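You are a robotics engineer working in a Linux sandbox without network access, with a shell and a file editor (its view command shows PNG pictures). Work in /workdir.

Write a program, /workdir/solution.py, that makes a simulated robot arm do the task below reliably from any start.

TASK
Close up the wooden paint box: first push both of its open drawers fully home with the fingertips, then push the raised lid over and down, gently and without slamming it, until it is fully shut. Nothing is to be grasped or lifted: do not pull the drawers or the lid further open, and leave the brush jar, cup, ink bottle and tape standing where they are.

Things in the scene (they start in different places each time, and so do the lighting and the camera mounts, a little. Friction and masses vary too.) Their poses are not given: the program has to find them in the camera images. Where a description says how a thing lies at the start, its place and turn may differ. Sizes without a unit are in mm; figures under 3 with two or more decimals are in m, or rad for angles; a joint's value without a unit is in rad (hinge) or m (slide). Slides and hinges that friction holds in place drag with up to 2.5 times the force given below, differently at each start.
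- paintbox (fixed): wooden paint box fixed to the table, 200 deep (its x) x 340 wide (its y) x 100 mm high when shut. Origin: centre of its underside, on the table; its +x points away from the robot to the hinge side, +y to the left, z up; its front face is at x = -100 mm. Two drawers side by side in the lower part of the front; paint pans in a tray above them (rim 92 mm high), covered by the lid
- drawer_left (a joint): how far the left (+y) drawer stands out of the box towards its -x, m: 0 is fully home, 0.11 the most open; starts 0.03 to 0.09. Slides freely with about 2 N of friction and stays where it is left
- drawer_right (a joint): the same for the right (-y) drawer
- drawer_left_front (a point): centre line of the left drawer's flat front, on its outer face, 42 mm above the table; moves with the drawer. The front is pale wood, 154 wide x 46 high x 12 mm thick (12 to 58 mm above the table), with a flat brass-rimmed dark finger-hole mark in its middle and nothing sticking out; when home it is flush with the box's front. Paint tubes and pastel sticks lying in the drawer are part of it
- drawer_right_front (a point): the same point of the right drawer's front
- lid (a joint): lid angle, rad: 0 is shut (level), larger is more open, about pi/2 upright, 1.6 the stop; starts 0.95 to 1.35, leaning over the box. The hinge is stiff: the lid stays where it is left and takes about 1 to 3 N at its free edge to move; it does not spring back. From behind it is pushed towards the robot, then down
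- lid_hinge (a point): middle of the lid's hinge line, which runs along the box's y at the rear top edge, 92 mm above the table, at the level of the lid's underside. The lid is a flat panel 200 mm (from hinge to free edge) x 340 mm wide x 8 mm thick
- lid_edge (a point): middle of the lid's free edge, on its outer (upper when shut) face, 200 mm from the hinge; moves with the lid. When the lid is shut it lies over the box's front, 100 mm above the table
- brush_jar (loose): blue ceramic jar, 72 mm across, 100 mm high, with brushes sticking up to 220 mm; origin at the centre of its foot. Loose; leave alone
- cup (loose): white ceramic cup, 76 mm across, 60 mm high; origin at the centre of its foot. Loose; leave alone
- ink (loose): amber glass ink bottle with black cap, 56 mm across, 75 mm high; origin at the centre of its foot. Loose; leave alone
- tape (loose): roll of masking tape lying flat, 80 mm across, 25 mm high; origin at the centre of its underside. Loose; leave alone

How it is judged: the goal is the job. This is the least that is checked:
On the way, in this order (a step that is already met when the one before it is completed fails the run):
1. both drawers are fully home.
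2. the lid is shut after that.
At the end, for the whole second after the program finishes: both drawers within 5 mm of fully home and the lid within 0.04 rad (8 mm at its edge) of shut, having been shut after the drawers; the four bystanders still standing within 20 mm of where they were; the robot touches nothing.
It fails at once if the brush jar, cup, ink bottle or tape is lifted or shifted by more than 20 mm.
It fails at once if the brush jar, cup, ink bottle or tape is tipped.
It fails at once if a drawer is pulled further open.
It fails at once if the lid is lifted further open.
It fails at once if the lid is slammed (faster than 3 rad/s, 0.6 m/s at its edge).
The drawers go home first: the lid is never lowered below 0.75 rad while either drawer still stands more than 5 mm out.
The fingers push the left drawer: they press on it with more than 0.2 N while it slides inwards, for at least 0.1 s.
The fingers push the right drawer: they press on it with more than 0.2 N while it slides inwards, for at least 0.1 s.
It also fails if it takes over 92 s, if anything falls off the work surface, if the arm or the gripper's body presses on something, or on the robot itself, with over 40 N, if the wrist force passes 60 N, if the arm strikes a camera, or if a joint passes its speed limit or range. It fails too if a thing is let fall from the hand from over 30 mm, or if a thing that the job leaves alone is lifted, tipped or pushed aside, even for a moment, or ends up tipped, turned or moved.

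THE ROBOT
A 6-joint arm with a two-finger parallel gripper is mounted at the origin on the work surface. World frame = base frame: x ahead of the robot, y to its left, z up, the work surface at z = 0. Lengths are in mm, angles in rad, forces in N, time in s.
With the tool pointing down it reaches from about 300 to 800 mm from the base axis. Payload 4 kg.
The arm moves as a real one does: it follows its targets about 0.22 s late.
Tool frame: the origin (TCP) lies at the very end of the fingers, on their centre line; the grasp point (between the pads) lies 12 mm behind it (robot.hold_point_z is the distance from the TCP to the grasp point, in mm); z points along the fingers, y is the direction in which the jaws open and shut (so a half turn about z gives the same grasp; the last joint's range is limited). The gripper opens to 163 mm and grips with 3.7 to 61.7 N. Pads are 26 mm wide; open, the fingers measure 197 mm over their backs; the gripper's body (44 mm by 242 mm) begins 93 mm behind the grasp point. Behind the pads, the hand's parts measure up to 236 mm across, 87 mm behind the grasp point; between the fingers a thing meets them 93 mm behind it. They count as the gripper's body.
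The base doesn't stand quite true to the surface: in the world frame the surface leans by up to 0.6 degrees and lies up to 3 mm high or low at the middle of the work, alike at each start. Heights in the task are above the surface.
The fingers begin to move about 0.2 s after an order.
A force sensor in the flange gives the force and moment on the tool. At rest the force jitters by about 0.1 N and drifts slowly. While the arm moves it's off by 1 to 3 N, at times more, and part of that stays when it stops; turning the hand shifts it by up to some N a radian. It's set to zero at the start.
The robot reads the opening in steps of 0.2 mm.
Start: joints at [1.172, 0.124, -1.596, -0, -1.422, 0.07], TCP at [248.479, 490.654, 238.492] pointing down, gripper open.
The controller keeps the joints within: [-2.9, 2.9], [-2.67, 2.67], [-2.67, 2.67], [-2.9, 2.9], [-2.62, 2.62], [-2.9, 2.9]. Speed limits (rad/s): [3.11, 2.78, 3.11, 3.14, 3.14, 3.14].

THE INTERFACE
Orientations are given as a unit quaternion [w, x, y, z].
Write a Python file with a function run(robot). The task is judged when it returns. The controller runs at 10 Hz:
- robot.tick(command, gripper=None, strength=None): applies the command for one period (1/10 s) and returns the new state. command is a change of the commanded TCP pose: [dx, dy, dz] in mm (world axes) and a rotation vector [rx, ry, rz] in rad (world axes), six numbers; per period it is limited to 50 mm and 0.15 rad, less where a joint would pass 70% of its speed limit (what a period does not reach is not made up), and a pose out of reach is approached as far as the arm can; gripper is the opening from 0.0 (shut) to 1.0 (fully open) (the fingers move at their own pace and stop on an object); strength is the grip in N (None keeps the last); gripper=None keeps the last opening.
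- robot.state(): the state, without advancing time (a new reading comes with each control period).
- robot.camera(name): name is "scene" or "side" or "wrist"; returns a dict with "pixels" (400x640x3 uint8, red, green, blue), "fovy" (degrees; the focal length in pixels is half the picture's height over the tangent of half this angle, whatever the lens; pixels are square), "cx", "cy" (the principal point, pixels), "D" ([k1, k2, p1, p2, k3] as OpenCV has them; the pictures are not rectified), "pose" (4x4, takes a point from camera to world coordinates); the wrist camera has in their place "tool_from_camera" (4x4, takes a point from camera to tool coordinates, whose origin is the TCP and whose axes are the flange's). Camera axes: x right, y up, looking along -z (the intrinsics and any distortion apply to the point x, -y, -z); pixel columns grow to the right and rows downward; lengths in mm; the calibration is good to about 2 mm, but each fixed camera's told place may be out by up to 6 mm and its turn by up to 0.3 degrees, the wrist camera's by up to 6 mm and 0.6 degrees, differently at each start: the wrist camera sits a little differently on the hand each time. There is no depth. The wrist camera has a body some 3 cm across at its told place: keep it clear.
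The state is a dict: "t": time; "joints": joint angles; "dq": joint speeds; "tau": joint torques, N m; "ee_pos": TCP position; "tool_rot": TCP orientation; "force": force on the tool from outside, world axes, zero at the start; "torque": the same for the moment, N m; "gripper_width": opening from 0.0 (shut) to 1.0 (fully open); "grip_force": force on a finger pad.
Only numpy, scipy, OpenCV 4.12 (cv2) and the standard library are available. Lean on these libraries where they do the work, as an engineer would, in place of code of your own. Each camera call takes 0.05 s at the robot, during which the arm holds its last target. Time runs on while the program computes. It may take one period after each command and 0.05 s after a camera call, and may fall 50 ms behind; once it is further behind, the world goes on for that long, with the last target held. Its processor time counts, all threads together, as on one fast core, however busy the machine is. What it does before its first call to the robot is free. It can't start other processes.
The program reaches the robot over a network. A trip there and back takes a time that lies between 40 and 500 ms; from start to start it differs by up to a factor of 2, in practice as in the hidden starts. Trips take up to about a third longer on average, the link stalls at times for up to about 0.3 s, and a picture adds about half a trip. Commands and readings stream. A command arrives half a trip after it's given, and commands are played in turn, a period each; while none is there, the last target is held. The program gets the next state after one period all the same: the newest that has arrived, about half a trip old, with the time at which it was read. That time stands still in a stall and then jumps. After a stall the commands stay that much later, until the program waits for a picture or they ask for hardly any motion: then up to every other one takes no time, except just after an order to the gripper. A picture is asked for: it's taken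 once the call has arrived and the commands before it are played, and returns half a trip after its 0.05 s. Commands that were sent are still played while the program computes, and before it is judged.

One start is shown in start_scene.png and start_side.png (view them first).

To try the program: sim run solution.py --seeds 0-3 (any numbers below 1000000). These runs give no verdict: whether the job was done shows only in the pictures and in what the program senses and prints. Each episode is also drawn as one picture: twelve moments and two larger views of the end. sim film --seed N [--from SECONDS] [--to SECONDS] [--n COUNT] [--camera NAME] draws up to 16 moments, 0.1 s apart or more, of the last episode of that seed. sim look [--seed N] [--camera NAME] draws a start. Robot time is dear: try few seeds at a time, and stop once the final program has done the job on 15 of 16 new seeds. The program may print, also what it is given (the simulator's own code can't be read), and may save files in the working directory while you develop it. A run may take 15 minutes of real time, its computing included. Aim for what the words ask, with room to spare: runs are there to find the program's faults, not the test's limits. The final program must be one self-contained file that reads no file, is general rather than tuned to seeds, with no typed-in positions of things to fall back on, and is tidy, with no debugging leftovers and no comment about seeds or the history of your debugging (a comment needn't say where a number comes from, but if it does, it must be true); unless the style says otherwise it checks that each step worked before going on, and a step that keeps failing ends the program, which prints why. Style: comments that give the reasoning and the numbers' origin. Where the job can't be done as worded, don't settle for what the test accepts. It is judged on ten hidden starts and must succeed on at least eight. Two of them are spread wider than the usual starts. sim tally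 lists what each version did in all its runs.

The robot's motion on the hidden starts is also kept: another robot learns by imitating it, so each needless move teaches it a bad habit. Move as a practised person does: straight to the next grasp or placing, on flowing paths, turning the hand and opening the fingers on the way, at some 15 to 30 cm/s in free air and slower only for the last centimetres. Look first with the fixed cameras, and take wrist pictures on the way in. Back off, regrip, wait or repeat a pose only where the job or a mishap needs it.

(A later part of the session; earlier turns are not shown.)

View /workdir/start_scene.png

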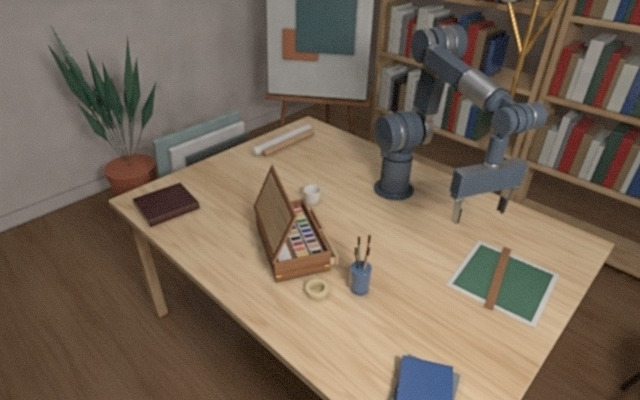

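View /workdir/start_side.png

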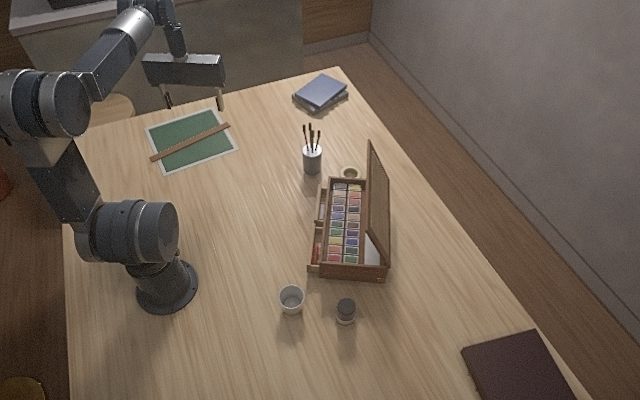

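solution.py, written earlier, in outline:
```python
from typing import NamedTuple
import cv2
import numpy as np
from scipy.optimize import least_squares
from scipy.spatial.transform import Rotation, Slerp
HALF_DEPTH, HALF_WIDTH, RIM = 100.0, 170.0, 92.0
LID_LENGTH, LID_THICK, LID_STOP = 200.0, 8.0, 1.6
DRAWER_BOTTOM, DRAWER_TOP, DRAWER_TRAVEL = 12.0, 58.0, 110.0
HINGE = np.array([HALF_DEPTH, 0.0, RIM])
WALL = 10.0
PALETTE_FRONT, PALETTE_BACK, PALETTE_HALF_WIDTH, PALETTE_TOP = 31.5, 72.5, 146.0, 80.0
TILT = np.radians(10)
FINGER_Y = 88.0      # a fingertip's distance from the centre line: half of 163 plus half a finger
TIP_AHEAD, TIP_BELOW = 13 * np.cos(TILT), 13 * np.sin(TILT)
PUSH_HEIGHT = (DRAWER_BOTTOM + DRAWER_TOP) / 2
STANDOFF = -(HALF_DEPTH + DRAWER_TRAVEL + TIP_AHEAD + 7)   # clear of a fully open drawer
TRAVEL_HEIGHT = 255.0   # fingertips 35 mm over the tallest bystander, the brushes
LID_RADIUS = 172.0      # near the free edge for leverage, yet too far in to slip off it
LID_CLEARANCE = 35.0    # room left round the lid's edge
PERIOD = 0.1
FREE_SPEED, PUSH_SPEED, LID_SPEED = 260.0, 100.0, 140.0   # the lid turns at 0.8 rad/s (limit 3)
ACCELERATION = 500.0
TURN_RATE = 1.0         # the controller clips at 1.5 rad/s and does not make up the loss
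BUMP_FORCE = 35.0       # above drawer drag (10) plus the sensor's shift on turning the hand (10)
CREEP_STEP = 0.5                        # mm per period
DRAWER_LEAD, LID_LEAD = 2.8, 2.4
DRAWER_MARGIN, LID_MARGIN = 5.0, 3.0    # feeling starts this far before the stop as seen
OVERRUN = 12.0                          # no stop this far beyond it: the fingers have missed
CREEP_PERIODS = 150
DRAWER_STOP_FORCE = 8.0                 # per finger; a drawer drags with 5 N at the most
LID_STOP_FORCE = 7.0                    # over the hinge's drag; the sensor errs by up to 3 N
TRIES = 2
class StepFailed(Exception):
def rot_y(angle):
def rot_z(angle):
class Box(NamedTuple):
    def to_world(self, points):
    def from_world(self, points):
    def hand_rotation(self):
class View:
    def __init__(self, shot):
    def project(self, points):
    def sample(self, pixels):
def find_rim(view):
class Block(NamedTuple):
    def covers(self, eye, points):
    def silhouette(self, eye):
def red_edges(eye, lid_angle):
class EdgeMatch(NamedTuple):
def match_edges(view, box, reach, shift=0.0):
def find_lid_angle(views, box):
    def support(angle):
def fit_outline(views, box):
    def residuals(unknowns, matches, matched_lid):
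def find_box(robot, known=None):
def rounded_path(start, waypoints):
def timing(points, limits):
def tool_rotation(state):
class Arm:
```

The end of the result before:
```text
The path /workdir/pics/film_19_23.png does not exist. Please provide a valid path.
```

```bash
cd /workdir; cat > t10.py <<'E'
import pickle,glob
from solution import *
np.set_printoptions(suppress=True,precision=2,linewidth=250)
B,log,shots,end=pickle.load(open('runs/611_-79.pkl','rb'))
V=[View(s) for s in shots[:2]];b=find_rim(V[1]);print(b,B)
for a in np.arange(0,1.61,.05):
    ms=[match_edges(v,b._replace(lid=a),2) for v in V];print(round(a,2),[(m.on_lid.sum(),m.weights[m.on_lid].sum().round(1)) for m in ms])
ims=[]
for v,s in zip(V,shots):
    c=v.project(b.to_world([[0,0,110]]))[0].astype(int)-[90,90]
    im=cv2.resize(s['pixels'][c[1]:c[1]+180,c[0]:c[0]+180,::-1],None,fx=4,fy=4,interpolation=cv2.INTER_CUBIC)
    P=red_edges(b.from_world(v.eye),1.0)[0]
    for u in (v.project(b.to_world(P))-c+.5)*4: cv2.circle(im,tuple(u.astype(int)),1,(0,255,0),-1)
    ims.append(im)
cv2.imwrite('z.png',np.hstack(ims))
for f in sorted(glob.glob('runs/*')+glob.glob('runs_old/*')):
    B,log,shots,end=pickle.load(open(f,'rb'));bb=B[0];bb=Box(*bb) if len(bb)==4 else Box(bb[0],bb[1],*bb[3:])
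    S=[s for c,s in log]; P=np.array([bb.from_world(s['ee_pos']) for s in S])
    ok=np.where((P[:,2]<45)&(P[:,0]<-105)&(P[:,0]>-135))[0]
    yaw=lambda s:(lambda y:np.arctan2(-y[0],y[1]))(tool_rotation(s).apply([0,-1,0]))-bb.yaw
    i=ok[np.argmax(P[ok,0])]
    print(f,round(bb.yaw,2),'mm diff before/at stop',round(176*yaw(S[ok[0]]),1),round(176*yaw(S[i]),1))
E
python3 t10.py
```

View /workdir/z.png

```text
Box(x=np.float64(608.0), y=np.float64(-78.0), yaw=np.float64(-0.4537856055185257), lid=0.0) [(np.float64(611.4019049313016), np.float64(-79.86731336929442), np.float64(-0.435097766022443), np.float64(-0.07197189551054968)), (np.float64(611.5628012442542), np.float64(-79.64869011204368), np.float64(-0.4362799303762214), np.float64(-0.06833644023779299))]
0.0 [(np.int64(25), np.float32(13.1)), (np.int64(47), np.float32(40.7))]
0.05 [(np.int64(26), np.float32(10.8)), (np.int64(48), np.float32(39.0))]
0.1 [(np.int64(27), np.float32(8.5)), (np.int64(48), np.float32(36.1))]
0.15 [(np.int64(28), np.float32(5.9)), (np.int64(49), np.float32(33.1))]
0.2 [(np.int64(29), np.float32(4.9)), (np.int64(50), np.float32(31.1))]
0.25 [(np.int64(31), np.float32(5.7)), (np.int64(47), np.float32(28.1))]
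0.3 [(np.int64(32), np.float32(5.3)), (np.int64(48), np.float32(27.9))]
0.35 [(np.int64(33), np.float32(4.7)), (np.int64(49), np.float32(29.1))]
0.4 [(np.int64(34), np.float32(4.1)), (np.int64(49), np.float32(29.2))]
0.45 [(np.int64(36), np.float32(5.2)), (np.int64(50), np.float32(29.6))]
0.5 [(np.int64(37), np.float32(5.5)), (np.int64(51), np.float32(30.2))]
0.55 [(np.int64(38), np.float32(5.7)), (np.int64(51), np.float32(30.1))]
0.6 [(np.int64(38), np.float32(6.1)), (np.int64(52), np.float32(30.4))]
0.65 [(np.int64(39), np.float32(6.8)), (np.int64(52), np.float32(30.0))]
0.7 [(np.int64(41), np.float32(9.3)), (np.int64(53), np.float32(28.1))]
0.75 [(np.int64(42), np.float32(10.4)), (np.int64(54), np.float32(28.0))]
0.8 [(np.int64(43), np.float32(10.5)), (np.int64(54), np.float32(28.3))]
0.85 [(np.int64(40), np.float32(7.4)), (np.int64(55), np.float32(29.1))]
0.9 [(np.int64(40), np.float32(10.3)), (np.int64(55), np.float32(29.4))]
0.95 [(np.int64(41), np.float32(12.7)), (np.int64(55), np.float32(29.6))]
1.0 [(np.int64(43), np.float32(17.4)), (np.int64(56), np.float32(29.7))]
1.05 [(np.int64(43), np.float32(16.2)), (np.int64(56), np.float32(30.6))]
1.1 [(np.int64(44), np.float32(16.5)), (np.int64(57), np.float32(31.9))]
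1.15 [(np.int64(44), np.float32(18.1)), (np.int64(57), np.float32(33.2))]
1.2 [(np.int64(45), np.float32(22.4)), (np.int64(57), np.float32(36.0))]
1.25 [(np.int64(45), np.float32(25.2)), (np.int64(0), np.float32(0.0))]
1.3 [(np.int64(46), np.float32(36.0)), (np.int64(0), np.float32(0.0))]
1.35 [(np.int64(46), np.float32(37.6)), (np.int64(0), np.float32(0.0))]
1.4 [(np.int64(46), np.float32(30.6)), (np.int64(0), np.float32(0.0))]
1.45 [(np.int64(46), np.float32(8.1)), (np.int64(0), np.float32(0.0))]
1.5 [(np.int64(46), np.float32(7.0)), (np.int64(0), np.float32(0.0))]
1.55 [(np.int64(46), np.float32(6.4)), (np.int64(0), np.float32(0.0))]
1.6 [(np.int64(0), np.float32(0.0)), (np.int64(60), np.float32(4.9))]
runs/574_-152.pkl -0.33 mm diff before/at stop 0.1 2.3
runs/585_215.pkl 0.19 mm diff before/at stop -0.1 0.4
runs/596_30.pkl 0.08 mm diff before/at stop 0.2 1.0
runs/602_-180.pkl -0.04 mm diff before/at stop -0.4 1.4
runs/611_-79.pkl -0.44 mm diff before/at stop -0.0 1.1
runs/618_91.pkl 0.26 mm diff before/at stop -0.6 0.9
runs/620_-81.pkl -0.17 mm diff before/at stop 0.1 0.4
runs/627_-104.pkl 0.34 mm diff before/at stop -0.0 -0.1
runs_old/574_79.pkl -0.36 mm diff before/at stop -0.1 1.9
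runs_old/614_55.pkl 0.61 mm diff before/at stop 0.1 0.6
runs_old/617_-49.pkl 0.26 mm diff before/at stop -0.1 0.4
```

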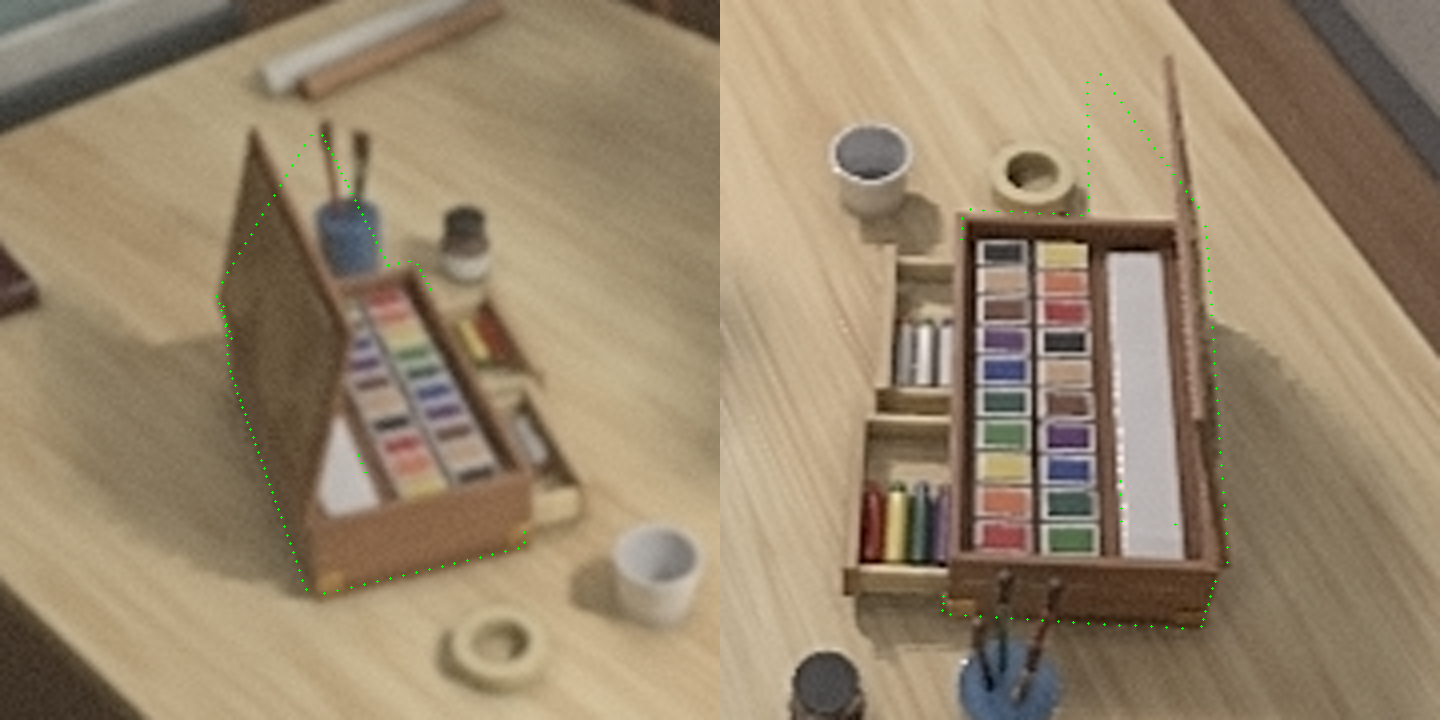

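```bash
cd /workdir; cat > plog2.py <<'E'
import pickle,sys
from solution import *
np.set_printoptions(suppress=True,precision=1,linewidth=200)
B,log,_,_=pickle.load(open(sys.argv[1],'rb'));b=Box(*B[0])
p=log[0][1]['ee_pos'].copy();R=tool_rotation(log[0][1]);F=np.array([[0,-88,0],[0,88,0.]])
for c,s in log:
    p+=c[:3];R=Rotation.from_rotvec(c[3:])*R
    if float(sys.argv[2])<s['t']<float(sys.argv[3]):
        print('%.2f'%s['t'],'cmd',b.from_world(p+R.apply(F))[:,0],'meas',b.from_world(s['ee_pos']+tool_rotation(s).apply(F))[:,0],'rot err',1000*(tool_rotation(s).inv()*R).as_rotvec(),finger_loads(s),1000*(s['joints']-log[45][1]['joints']))
E
python3 plog2.py runs/618_91.pkl 6.8 11.7; python3 plog2.py runs/596_30.pkl 3.5 6.2;python3 plog2.py runs/574_-152.pkl 7 11
```

```text
6.90 cmd [-111.5 -113.7] meas [-113.8 -116.2] rot err [-0.4 -0.5 -0.7] [2.  2.3] [ 1.  10.3 11.3  0.  -0.  11.2]
6.92 cmd [-111.1 -113.5] meas [-113.7 -116.1] rot err [-0.4 -0.5 -0.2] [2.  2.3] [ 1.  10.4 11.5  0.  -0.  11.4]
7.12 cmd [-111.  -113.4] meas [-113.  -115.6] rot err [-0.5 -0.7 -1.3] [2.1 2.5] [ 1.1 11.8 13.   0.  -0.  12.8]
7.21 cmd [-110.5 -112.9] meas [-112.8 -115.5] rot err [-0.5 -0.6 -1.7] [2.  2.4] [ 1.2 12.3 13.7  0.  -0.3 13.3]
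7.31 cmd [-110.1 -112.8] meas [-112.6 -115.4] rot err [-0.5 -0.5 -0.4] [1.9 2.5] [ 1.2 12.7 14.2  0.  -0.4 13.8]
7.38 cmd [-109.9 -112.7] meas [-112.5 -115.3] rot err [-0.5 -0.4 -0.4] [1.9 2.4] [ 1.3 13.  14.6  0.  -0.6 14.1]
7.50 cmd [-109.7 -112.6] meas [-112.1 -115. ] rot err [-0.5 -0.4 -0.6] [2.  2.5] [ 1.3 14.  15.7  0.  -0.8 14.8]
7.61 cmd [-109.3 -112.3] meas [-111.5 -114.6] rot err [-0.6 -0.3 -0.8] [1.8 2.5] [ 1.6 15.  17.1  0.  -1.3 15.9]
7.71 cmd [-108.8 -111.9] meas [-111.  -114.2] rot err [-0.6 -0.5 -0.8] [1.9 2.6] [ 1.8 15.7 18.1  0.  -1.4 16.7]
7.82 cmd [-108.3 -111.5] meas [-110.6 -113.9] rot err [-0.6 -0.5 -0.7] [2.  2.8] [ 2.  16.3 19.1  0.  -1.7 17.4]
7.89 cmd [-107.9 -111.2] meas [-110.4 -113.7] rot err [-0.7 -0.5 -0.4] [2.1 2.5] [ 2.1 16.7 19.7  0.  -1.8 17.8]
7.99 cmd [-107.6 -111. ] meas [-110.1 -113.5] rot err [-0.7 -0.5 -0.5] [1.9 2.6] [ 2.2 17.5 20.6  0.  -2.  18.4]
8.12 cmd [-107.3 -110.7] meas [-109.5 -113. ] rot err [-0.7 -0.4 -0.7] [2.2 2.5] [ 2.3 18.7 22.   0.  -2.4 19.3]
8.22 cmd [-106.8 -110.3] meas [-109.5 -112.9] rot err [-0.8  0.7 -0. ] [4.2 2.5] [ 2.4 19.7 23.3  0.  -3.6 19.2]
8.28 cmd [-106.7 -110.2] meas [-109.4 -112.9] rot err [-0.8  1.2 -0.1] [5.1 2.4] [ 2.4 20.3 23.8  0.  -4.2 19.3]
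8.41 cmd [-106.7 -110.2] meas [-109.4 -112.9] rot err [-0.8  2.1 -0.1] [6.5 2.3] [ 2.4 21.  24.7 -0.1 -5.2 19.5]
8.52 cmd [-106.6 -110.2] meas [-109.3 -112.8] rot err [-0.8  2.8  0. ] [8.  2.1] [ 2.5 21.8 25.6 -0.1 -6.1 19.5]
8.61 cmd [-108.  -110.1] meas [-109.3 -112.8] rot err [-0.9  3.4 -7.9] [8.9 1.9] [ 2.5 22.3 26.2 -0.1 -6.7 19.5]
8.72 cmd [-108.  -110.1] meas [-109.3 -112.8] rot err [-0.9  3.7 -8.1] [9.2 1.8] [ 2.5 22.6 26.5 -0.1 -7.1 19.4]
8.80 cmd [-108.  -110.1] meas [-109.3 -112.8] rot err [-0.9  3.7 -8.1] [9.2 1.8] [ 2.4 22.6 26.6 -0.1 -7.1 19.4]
8.88 cmd [-108.  -110.1] meas [-109.3 -112.7] rot err [-0.9  3.6 -7.4] [7.7 1.8] [ 2.5 22.6 26.6 -0.1 -7.1 18.7]
9.02 cmd [-108. -110.] meas [-109.4 -112.5] rot err [-0.9  3.5 -6.1] [4.  2.3] [ 2.4 22.6 26.7 -0.1 -7.  16.8]
9.11 cmd [-108.1 -109.8] meas [-109.5 -112.4] rot err [-0.9  3.4 -7.3] [2.9 2.4] [ 2.4 22.6 26.7 -0.1 -7.  16.1]
9.19 cmd [-108.1 -109.7] meas [-109.5 -112.4] rot err [-0.9  3.4 -7.6] [2.4 2.3] [ 2.4 22.6 26.7 -0.1 -6.9 15.8]
9.32 cmd [-108.1 -109.6] meas [-109.5 -112.3] rot err [-0.9  3.3 -7.4] [1.4 2.6] [ 2.4 22.6 26.7 -0.1 -6.9 15.2]
9.42 cmd [-108.1 -109.6] meas [-109.6 -112.2] rot err [-0.9  3.3 -7.2] [0.6 2.6] [ 2.4 22.6 26.7 -0.1 -6.9 14.5]
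9.52 cmd [-108.2 -109.5] meas [-109.5 -111.9] rot err [-0.9  2.9 -6.6] [1.1 2.7] [ 2.5 22.6 26.8 -0.1 -6.6 13.2]
9.59 cmd [-108.2 -109.2] meas [-109.5 -111.7] rot err [-0.9  2.7 -7.1] [2.  2.6] [ 2.8 22.6 27.  -0.1 -6.6 12.3]
9.68 cmd [-108.2 -109. ] meas [-109.5 -111.6] rot err [-0.9  2.7 -7.9] [1.7 2.6] [ 2.9 22.6 27.1 -0.1 -6.6 11.8]
9.82 cmd [-108.2 -108.9] meas [-109.5 -111.4] rot err [-0.9  2.5 -7.4] [1.4 2.5] [ 2.9 22.6 27.2 -0.1 -6.6 10.9]
9.91 cmd [-108.2 -108.7] meas [-109.5 -111.2] rot err [-0.9  2.4 -7.4] [1.5 2.7] [ 3.  22.6 27.3 -0.1 -6.6  9.8]
10.02 cmd [-108.2 -108.5] meas [-109.5 -111. ] rot err [-1.   2.2 -7.2] [1.6 2.7] [ 3.1 22.6 27.5 -0.1 -6.6  8.6]
10.12 cmd [-108.2 -108.2] meas [-109.5 -110.8] rot err [-1.   2.  -7.6] [1.8 2.4] [ 3.2 22.6 27.7 -0.1 -6.6  7.6]
10.18 cmd [-108.2 -108. ] meas [-109.5 -110.7] rot err [-1.   1.9 -8.1] [2.  2.7] [ 3.2 22.6 27.8 -0.1 -6.6  6.9]
10.32 cmd [-108.2 -107.9] meas [-109.4 -110.4] rot err [-1.   1.9 -7.4] [2.1 3. ] [ 3.2 23.  28.2 -0.1 -6.6  5.4]
10.40 cmd [-108.2 -107.6] meas [-109.4 -110.2] rot err [-1.   1.9 -7.9] [2.3 2.7] [ 3.2 23.2 28.5 -0.1 -6.6  4.4]
10.52 cmd [-108.2 -107.4] meas [-109.4 -109.9] rot err [-1.   1.8 -7.7] [2.3 2.8] [ 3.2 23.5 28.8 -0.1 -6.6  3. ]
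10.61 cmd [-108.2 -107.2] meas [-109.4 -109.8] rot err [-1.   1.8 -8.1] [2.3 2.9] [ 3.2 23.7 29.  -0.1 -6.6  1.9]
10.72 cmd [-108.2 -107. ] meas [-109.4 -109.5] rot err [-1.   1.7 -7.7] [2.7 2.8] [ 3.2 24.  29.3 -0.1 -6.6  0.6]
10.80 cmd [-108.2 -106.7] meas [-109.4 -109.3] rot err [-1.   1.7 -8.1] [2.4 2.8] [ 3.2 24.2 29.6 -0.1 -6.6 -0.4]
10.92 cmd [-108.2 -106.6] meas [-109.4 -109.1] rot err [-0.9  1.7 -7.7] [2.5 2.5] [ 3.2 24.5 29.9 -0.1 -6.6 -1.9]
11.02 cmd [-108.2 -106.3] meas [-109.4 -108.8] rot err [-1.   1.6 -8. ] [2.6 2.6] [ 3.2 24.7 30.3 -0.1 -6.6 -3.1]
11.12 cmd [-108.2 -106.1] meas [-109.4 -108.7] rot err [-1.   1.6 -8.6] [2.3 4.2] [ 3.2 24.9 30.5 -0.1 -6.7 -3.9]
11.21 cmd [-108.2 -105.9] meas [-109.4 -108.6] rot err [-1.   1.7 -8.9] [1.6 6. ] [ 3.2 25.1 30.6 -0.1 -6.7 -4.3]
11.31 cmd [-108.2 -105.9] meas [-109.4 -108.6] rot err [-1.   1.8 -8.8] [1.  7.9] [ 3.2 25.3 30.8 -0.1 -6.7 -4.7]
11.42 cmd [-109.9 -107.6] meas [-109.4 -108.5] rot err [-1.   2.  -8.3] [ 0.6 10. ] [ 3.2 25.6 30.9 -0.1 -6.8 -5.2]
11.48 cmd [-114.9 -112.6] meas [-109.5 -108.5] rot err [-1.   2.1 -8. ] [-0.2 10.3] [ 3.2 25.7 31.  -0.1 -6.9 -5.5]
11.61 cmd [-121.3 -119. ] meas [-109.5 -108.5] rot err [-1.1  2.4 -7.4] [-0.9 10.8] [ 3.2 25.8 31.1 -0.1 -7.2 -6. ]
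3.52 cmd [-230.1 -230.1] meas [-239.8 -234.2] rot err [-1.5 -1.8 32.1] [-1.2  0.2] [ 196.  -592.9  -89.7  -27.2 -502.4  162.5]
3.62 cmd [-229.8 -229.8] meas [-235.5 -232.7] rot err [-0.2 -6.6 16. ] [-1.6 -0.3] [ 146.7 -587.4 -116.8  -21.2 -463.4  129.6]
3.72 cmd [-229.5 -229.5] meas [-232.1 -231. ] rot err [ 1.  -8.5  6.7] [-1.1  0.3] [ 102.3 -571.6 -147.4  -15.  -413.9   94.8]
3.81 cmd [-226.2 -226.2] meas [-230.2 -229.8] rot err [ 1.7 -8.4  2.6] [-1.7 -0.1] [  71.3 -549.8 -175.8  -10.4 -363.    68. ]
3.92 cmd [-219.4 -219.4] meas [-228.7 -228.7] rot err [ 2.2 -7.6  0.4] [-2.2 -0.5] [  44.5 -514.8 -210.9   -6.3 -293.2   43.7]
4.02 cmd [-208.8 -208.8] meas [-228.5 -228.6] rot err [ 2.4 -6.2 -0.1] [-1.7 -0.2] [  32.3 -483.5 -235.6   -4.5 -238.4   32.4]
4.10 cmd [-196.5 -196.5] meas [-228.5 -228.6] rot err [ 2.5 -4.9 -0.1] [-1.6 -0.1] [  26.1 -454.4 -253.9   -3.8 -192.1   26.7]
4.22 cmd [-186.6 -186.6] meas [-227.2 -227.2] rot err [ 2.4 -3.9  0.4] [-1.9 -0.4] [  21.9 -412.1 -268.5   -3.5 -136.1   22.8]
4.30 cmd [-176.7 -176.7] meas [-224.4 -224.4] rot err [ 2.3 -3.4  0.8] [-1.9 -0.4] [  20.  -379.3 -269.7   -3.4 -102.7   21.1]
4.42 cmd [-166.9 -166.9] meas [-219.4 -219.2] rot err [2.7 1.8 1.3] [-1.1  0.3] [  17.5 -328.2 -260.3   -3.4  -66.1   18.8]
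4.52 cmd [-157. -157.] meas [-209.9 -209.7] rot err [2.8 2.3 1.4] [-1.3  0.1] [  15.1 -282.5 -237.2   -3.4  -43.9   16.6]
4.58 cmd [-147.2 -147.2] meas [-203.6 -203.4] rot err [2.5 2.  1.2] [-1.3  0.2] [  13.8 -257.6 -221.2   -2.9  -34.7   15.4]
4.70 cmd [-137.3 -137.3] meas [-190.6 -190.5] rot err [2.5 1.3 1.2] [-1.2  0.3] [  11.2 -211.  -187.5   -2.5  -21.2   12.7]
4.82 cmd [-127.5 -127.5] meas [-179.6 -179.6] rot err [2.5 2.6 0.3] [-1.3  2.6] [   8.9 -172.5 -156.7   -2.1  -14.7   11.2]
4.92 cmd [-120.3 -120.3] meas [-169.6 -169.6] rot err [2.4 2.1 0.2] [-1.5  2.7] [   7.2 -141.1 -130.    -1.6   -9.4    9.3]
5.01 cmd [-117.8 -117.8] meas [-160.6 -160.6] rot err [2.4 2.1 0.2] [-1.3  3. ] [   5.7 -113.  -105.4   -1.3   -5.9    7.7]
5.12 cmd [-117.8 -117.8] meas [-150.  -149.8] rot err [2.5 4.3 1.5] [2.3 2.9] [  3.9 -78.4 -74.3  -0.9  -4.6   4.4]
5.21 cmd [-117.8 -117.8] meas [-141.9 -141.8] rot err [2.5 4.3 1.5] [1.9 2.6] [  2.7 -54.6 -52.1  -0.6  -2.9   3.1]
5.33 cmd [-117.8 -117.8] meas [-132.  -131.8] rot err [2.5 4.2 1.4] [2.3 2.6] [  1.3 -25.6 -24.8  -0.3  -1.2   1.5]
5.42 cmd [-117.8 -117.8] meas [-126.3 -126.1] rot err [2.5 4.  1.4] [1.6 2. ] [ 0.5 -9.6 -9.5 -0.2 -0.3  0.6]
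5.52 cmd [-117.8 -117.8] meas [-123.8 -123.6] rot err [2.5 3.8 1.4] [1.4 2. ] [ 0.1 -2.6 -2.6 -0.1  0.   0.2]
5.61 cmd [-117.8 -117.8] meas [-122.8 -122.7] rot err [2.4 3.9 1.5] [1.7 2.4] [0. 0. 0. 0. 0. 0.]
5.70 cmd [-117.8 -117.8] meas [-122.5 -122.3] rot err [2.4 3.8 1.5] [1.7 2.3] [-0.1  1.   1.   0.1 -0.  -0.1]
5.82 cmd [-117.8 -117.8] meas [-122.3 -122.1] rot err [2.4 3.9 1.5] [1.9 2.4] [-0.1  1.5  1.6  0.1 -0.  -0.2]
5.90 cmd [-117.8 -117.8] meas [-122.2 -122. ] rot err [2.4 3.8 1.5] [2.1 2.3] [-0.1  1.7  1.7  0.1 -0.  -0.2]
6.03 cmd [-117.8 -117.8] meas [-122.2 -122. ] rot err [2.4 3.9 1.5] [2.  2.4] [-0.1  1.8  1.9  0.1 -0.  -0.2]
6.12 cmd [-117.8 -117.8] meas [-122.2 -122. ] rot err [2.4 3.9 1.5] [2.  2.4] [-0.1  1.9  1.9  0.1 -0.  -0.2]
7.06 cmd [-111.8 -111.5] meas [-114.1 -113.9] rot err [0.1 1.1 0. ] [5.1 5. ] [-6.2 35.2 34.5  2.2  0.9 -8.9]
7.16 cmd [-111.5 -111.2] meas [-113.8 -113.5] rot err [0.1 1.1 0.1] [5.5 4.9] [-6.4 36.1 35.4  2.3  0.9 -9.2]
7.23 cmd [-111.2 -110.8] meas [-113.7 -113.3] rot err [0.1 1.3 0.8] [7.8 4.7] [ -6.5  36.8  36.    2.3   0.8 -10.2]
7.36 cmd [-111.1 -110.6] meas [-113.7 -113.1] rot err [0.3 1.9 0.9] [9.7 4.8] [ -6.5  37.8  37.    2.3   0.2 -11.2]
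7.47 cmd [-112.4 -110.4] meas [-113.6 -112.9] rot err [ 0.3  2.7 -7.6] [11.   4.9] [ -6.6  38.6  38.    2.5  -0.7 -11.9]
7.57 cmd [-112.4 -110.3] meas [-113.6 -112.8] rot err [ 0.3  3.3 -7.6] [12.   4.8] [ -6.8  39.3  38.8   2.6  -1.4 -12.6]
7.66 cmd [-112.4 -110.2] meas [-113.6 -112.6] rot err [ 0.4  3.6 -7.1] [11.7  4.5] [ -6.8  39.8  39.3   2.7  -1.7 -13.8]
7.77 cmd [-112.4 -110. ] meas [-113.7 -112.3] rot err [ 0.3  3.4 -6. ] [7.7 5.1] [ -6.9  39.8  39.4   2.7  -1.6 -16.2]
7.78 cmd [-112.4 -109.7] meas [-113.7 -112.3] rot err [ 0.3  3.3 -7.8] [7.5 5.2] [ -6.9  39.8  39.4   2.7  -1.5 -16.4]
7.96 cmd [-112.4 -109.6] meas [-113.8 -111.9] rot err [ 0.3  3.1 -4.9] [4.5 5.3] [ -7.1  39.9  39.7   2.7  -1.5 -19.6]
8.07 cmd [-112.5 -109.2] meas [-113.8 -111.7] rot err [ 0.3  2.9 -6.8] [3.9 5.2] [ -7.2  39.9  39.8   2.7  -1.5 -20.8]
8.18 cmd [-112.5 -109. ] meas [-113.8 -111.6] rot err [ 0.3  2.9 -7.4] [3.6 6.8] [ -7.2  39.9  39.9   2.7  -1.5 -21.5]
8.26 cmd [-112.6 -108.9] meas [-113.9 -111.5] rot err [ 0.1  2.9 -7.5] [2.5 8.1] [ -7.3  39.9  39.9   2.9  -1.5 -22.2]
8.35 cmd [-112.6 -108.9] meas [-113.9 -111.5] rot err [-0.   3.  -7.3] [ 1.7 10. ] [ -7.5  40.   40.    3.2  -1.6 -23.3]
8.47 cmd [-114.3 -110.6] meas [-114.  -111.4] rot err [-0.1  3.3 -6.3] [ 1.3 12.5] [ -7.6  40.4  40.2   3.4  -1.6 -24.5]
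8.56 cmd [-119.3 -115.6] meas [-114.1 -111.4] rot err [-0.1  3.4 -5.8] [ 1.6 13.6] [ -7.6  40.5  40.2   3.5  -1.7 -25. ]
8.66 cmd [-125.7 -122. ] meas [-114.2 -111.4] rot err [-0.1  3.5 -5.3] [ 1.4 14.2] [ -7.6  40.5  40.2   3.5  -1.7 -25.5]
8.75 cmd [-129.1 -125.4] meas [-114.4 -111.5] rot err [-0.2  3.7 -4.3] [ 1.6 11. ] [ -7.6  39.7  40.1   3.7  -2.6 -26.5]
8.88 cmd [-128.3 -124.7] meas [-114.9 -111.8] rot err [-0.9 -0.8 -2.9] [1.5 2.5] [ -7.6  25.2  37.2   3.8  -9.7 -28. ]
8.97 cmd [-125.2 -121.7] meas [-118.2 -115.1] rot err [-0.8 -3.  -2.4] [1.8 2.2] [ -7.2  -0.5  30.2   3.8 -26.1 -28.1]
9.06 cmd [-118.7 -115.4] meas [-122.9 -119.7] rot err [-0.5 -3.4 -0.7] [2.  2.5] [ -5.  -32.5  23.6   3.8 -51.3 -27.5]
9.17 cmd [-109.2 -106.1] meas [-126.7 -123.4] rot err [ 0.4 -2.3  1.4] [1.9 2.3] [ -2.9 -66.2  24.5   3.8 -87.3 -27.4]
9.25 cmd [-96.9 -94. ] meas [-127.5 -124.1] rot err [1.8 0.2 3. ] [1.9 2.5] [  -2.7  -86.6   35.     3.8 -120.9  -28.6]
9.38 cmd [-82.4 -79.8] meas [-122.3 -118.7] rot err [ 1.6 -0.7  6. ] [2.2 2.7] [  -2.7 -108.3   71.9    5.7 -178.4  -33.1]
9.47 cmd [-67.5 -65.2] meas [-114.6 -110.8] rot err [ 0.9 -2.7  8.8] [2.3 2.5] [  -3.7 -115.2  114.9    7.6 -226.1  -37.9]
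9.57 cmd [-52.5 -50.6] meas [-104.1 -100.4] rot err [ 0.3 -5.8  9.7] [2.3 2.6] [  -7.5 -112.2  166.9    9.4 -272.   -43.4]
9.68 cmd [-37.6 -36. ] meas [-91.4 -88.1] rot err [ 0.  -7.8 10. ] [2.2 2.5] [ -12.6  -98.1  226.6   11.2 -315.2  -49.2]
9.74 cmd [-22.9 -21.5] meas [-82.4 -79.3] rot err [ 0.1 -7.6 10.6] [2.4 2.6] [ -16.2  -83.1  269.2   12.3 -342.9  -53. ]
9.88 cmd [-8.8 -7.7] meas [-63.6 -60.9] rot err [ 0.4 -6.2  9.6] [1.7 2.1] [ -23.4  -46.5  359.1   14.5 -397.3  -60.3]
9.97 cmd [7.  7.9] meas [-50.4 -48. ] rot err [ 0.5 -6.1  9.2] [1.2 1.7] [ -28.1  -19.1  422.6   15.7 -433.4  -64.8]
10.07 cmd [25.  25.7] meas [-35.2 -33.1] rot err [ 0.5 -5.9  8.4] [1.4 2. ] [ -33.3   14.7  498.3   17.1 -475.3  -69.6]
10.16 cmd [45.6 46.1] meas [-23.2 -21.3] rot err [ 0.5 -6.5  8.1] [2.2 2.5] [ -37.    42.6  557.    18.  -505.4  -73.2]
10.27 cmd [67.1 67.4] meas [-6.9 -5.3] rot err [ 0.3 -7.6  7.5] [1.7 2. ] [ -41.9   82.9  632.3   19.1 -539.   -77.6]
10.37 cmd [83.8 84. ] meas [ 9.5 10.9] rot err [ 0.3 -8.1  6.8] [1.5 2. ] [ -46.5  126.2  701.    20.1 -563.8  -81.8]
10.46 cmd [95.2 95.3] meas [26.3 27.5] rot err [ 0.3 -8.2  6.1] [2.  2.4] [ -50.9  172.1  764.6   21.  -581.4  -85.8]
10.57 cmd [101.8 102. ] meas [47.6 48.6] rot err [ 0.4 -7.6  5.2] [1.6 2.1] [ -56.2  232.1  839.9   22.  -597.   -90.4]
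10.67 cmd [104.8 104.9] meas [66.3 67.1] rot err [ 0.6 -6.6  4.4] [1.5 1.9] [ -60.6  285.8  903.    22.8 -607.3  -94.1]
10.77 cmd [103.6 103.6] meas [81.5 82.2] rot err [ 0.7 -5.9  3.9] [1.5 2. ] [ -64.1  330.1  951.5   23.4 -612.2  -97. ]
10.87 cmd [100. 100.] meas [91.6 92.2] rot err [ 1.  -3.3  3.5] [1.4 1.5] [ -66.5  361.5  980.6   24.  -612.3  -98.9]
10.97 cmd [93.1 93.1] meas [97.9 98.4] rot err [ 0.6 -1.9  2.6] [1.9 2.3] [ -68.6  381.   989.    24.8 -602.6  -99.9]
```

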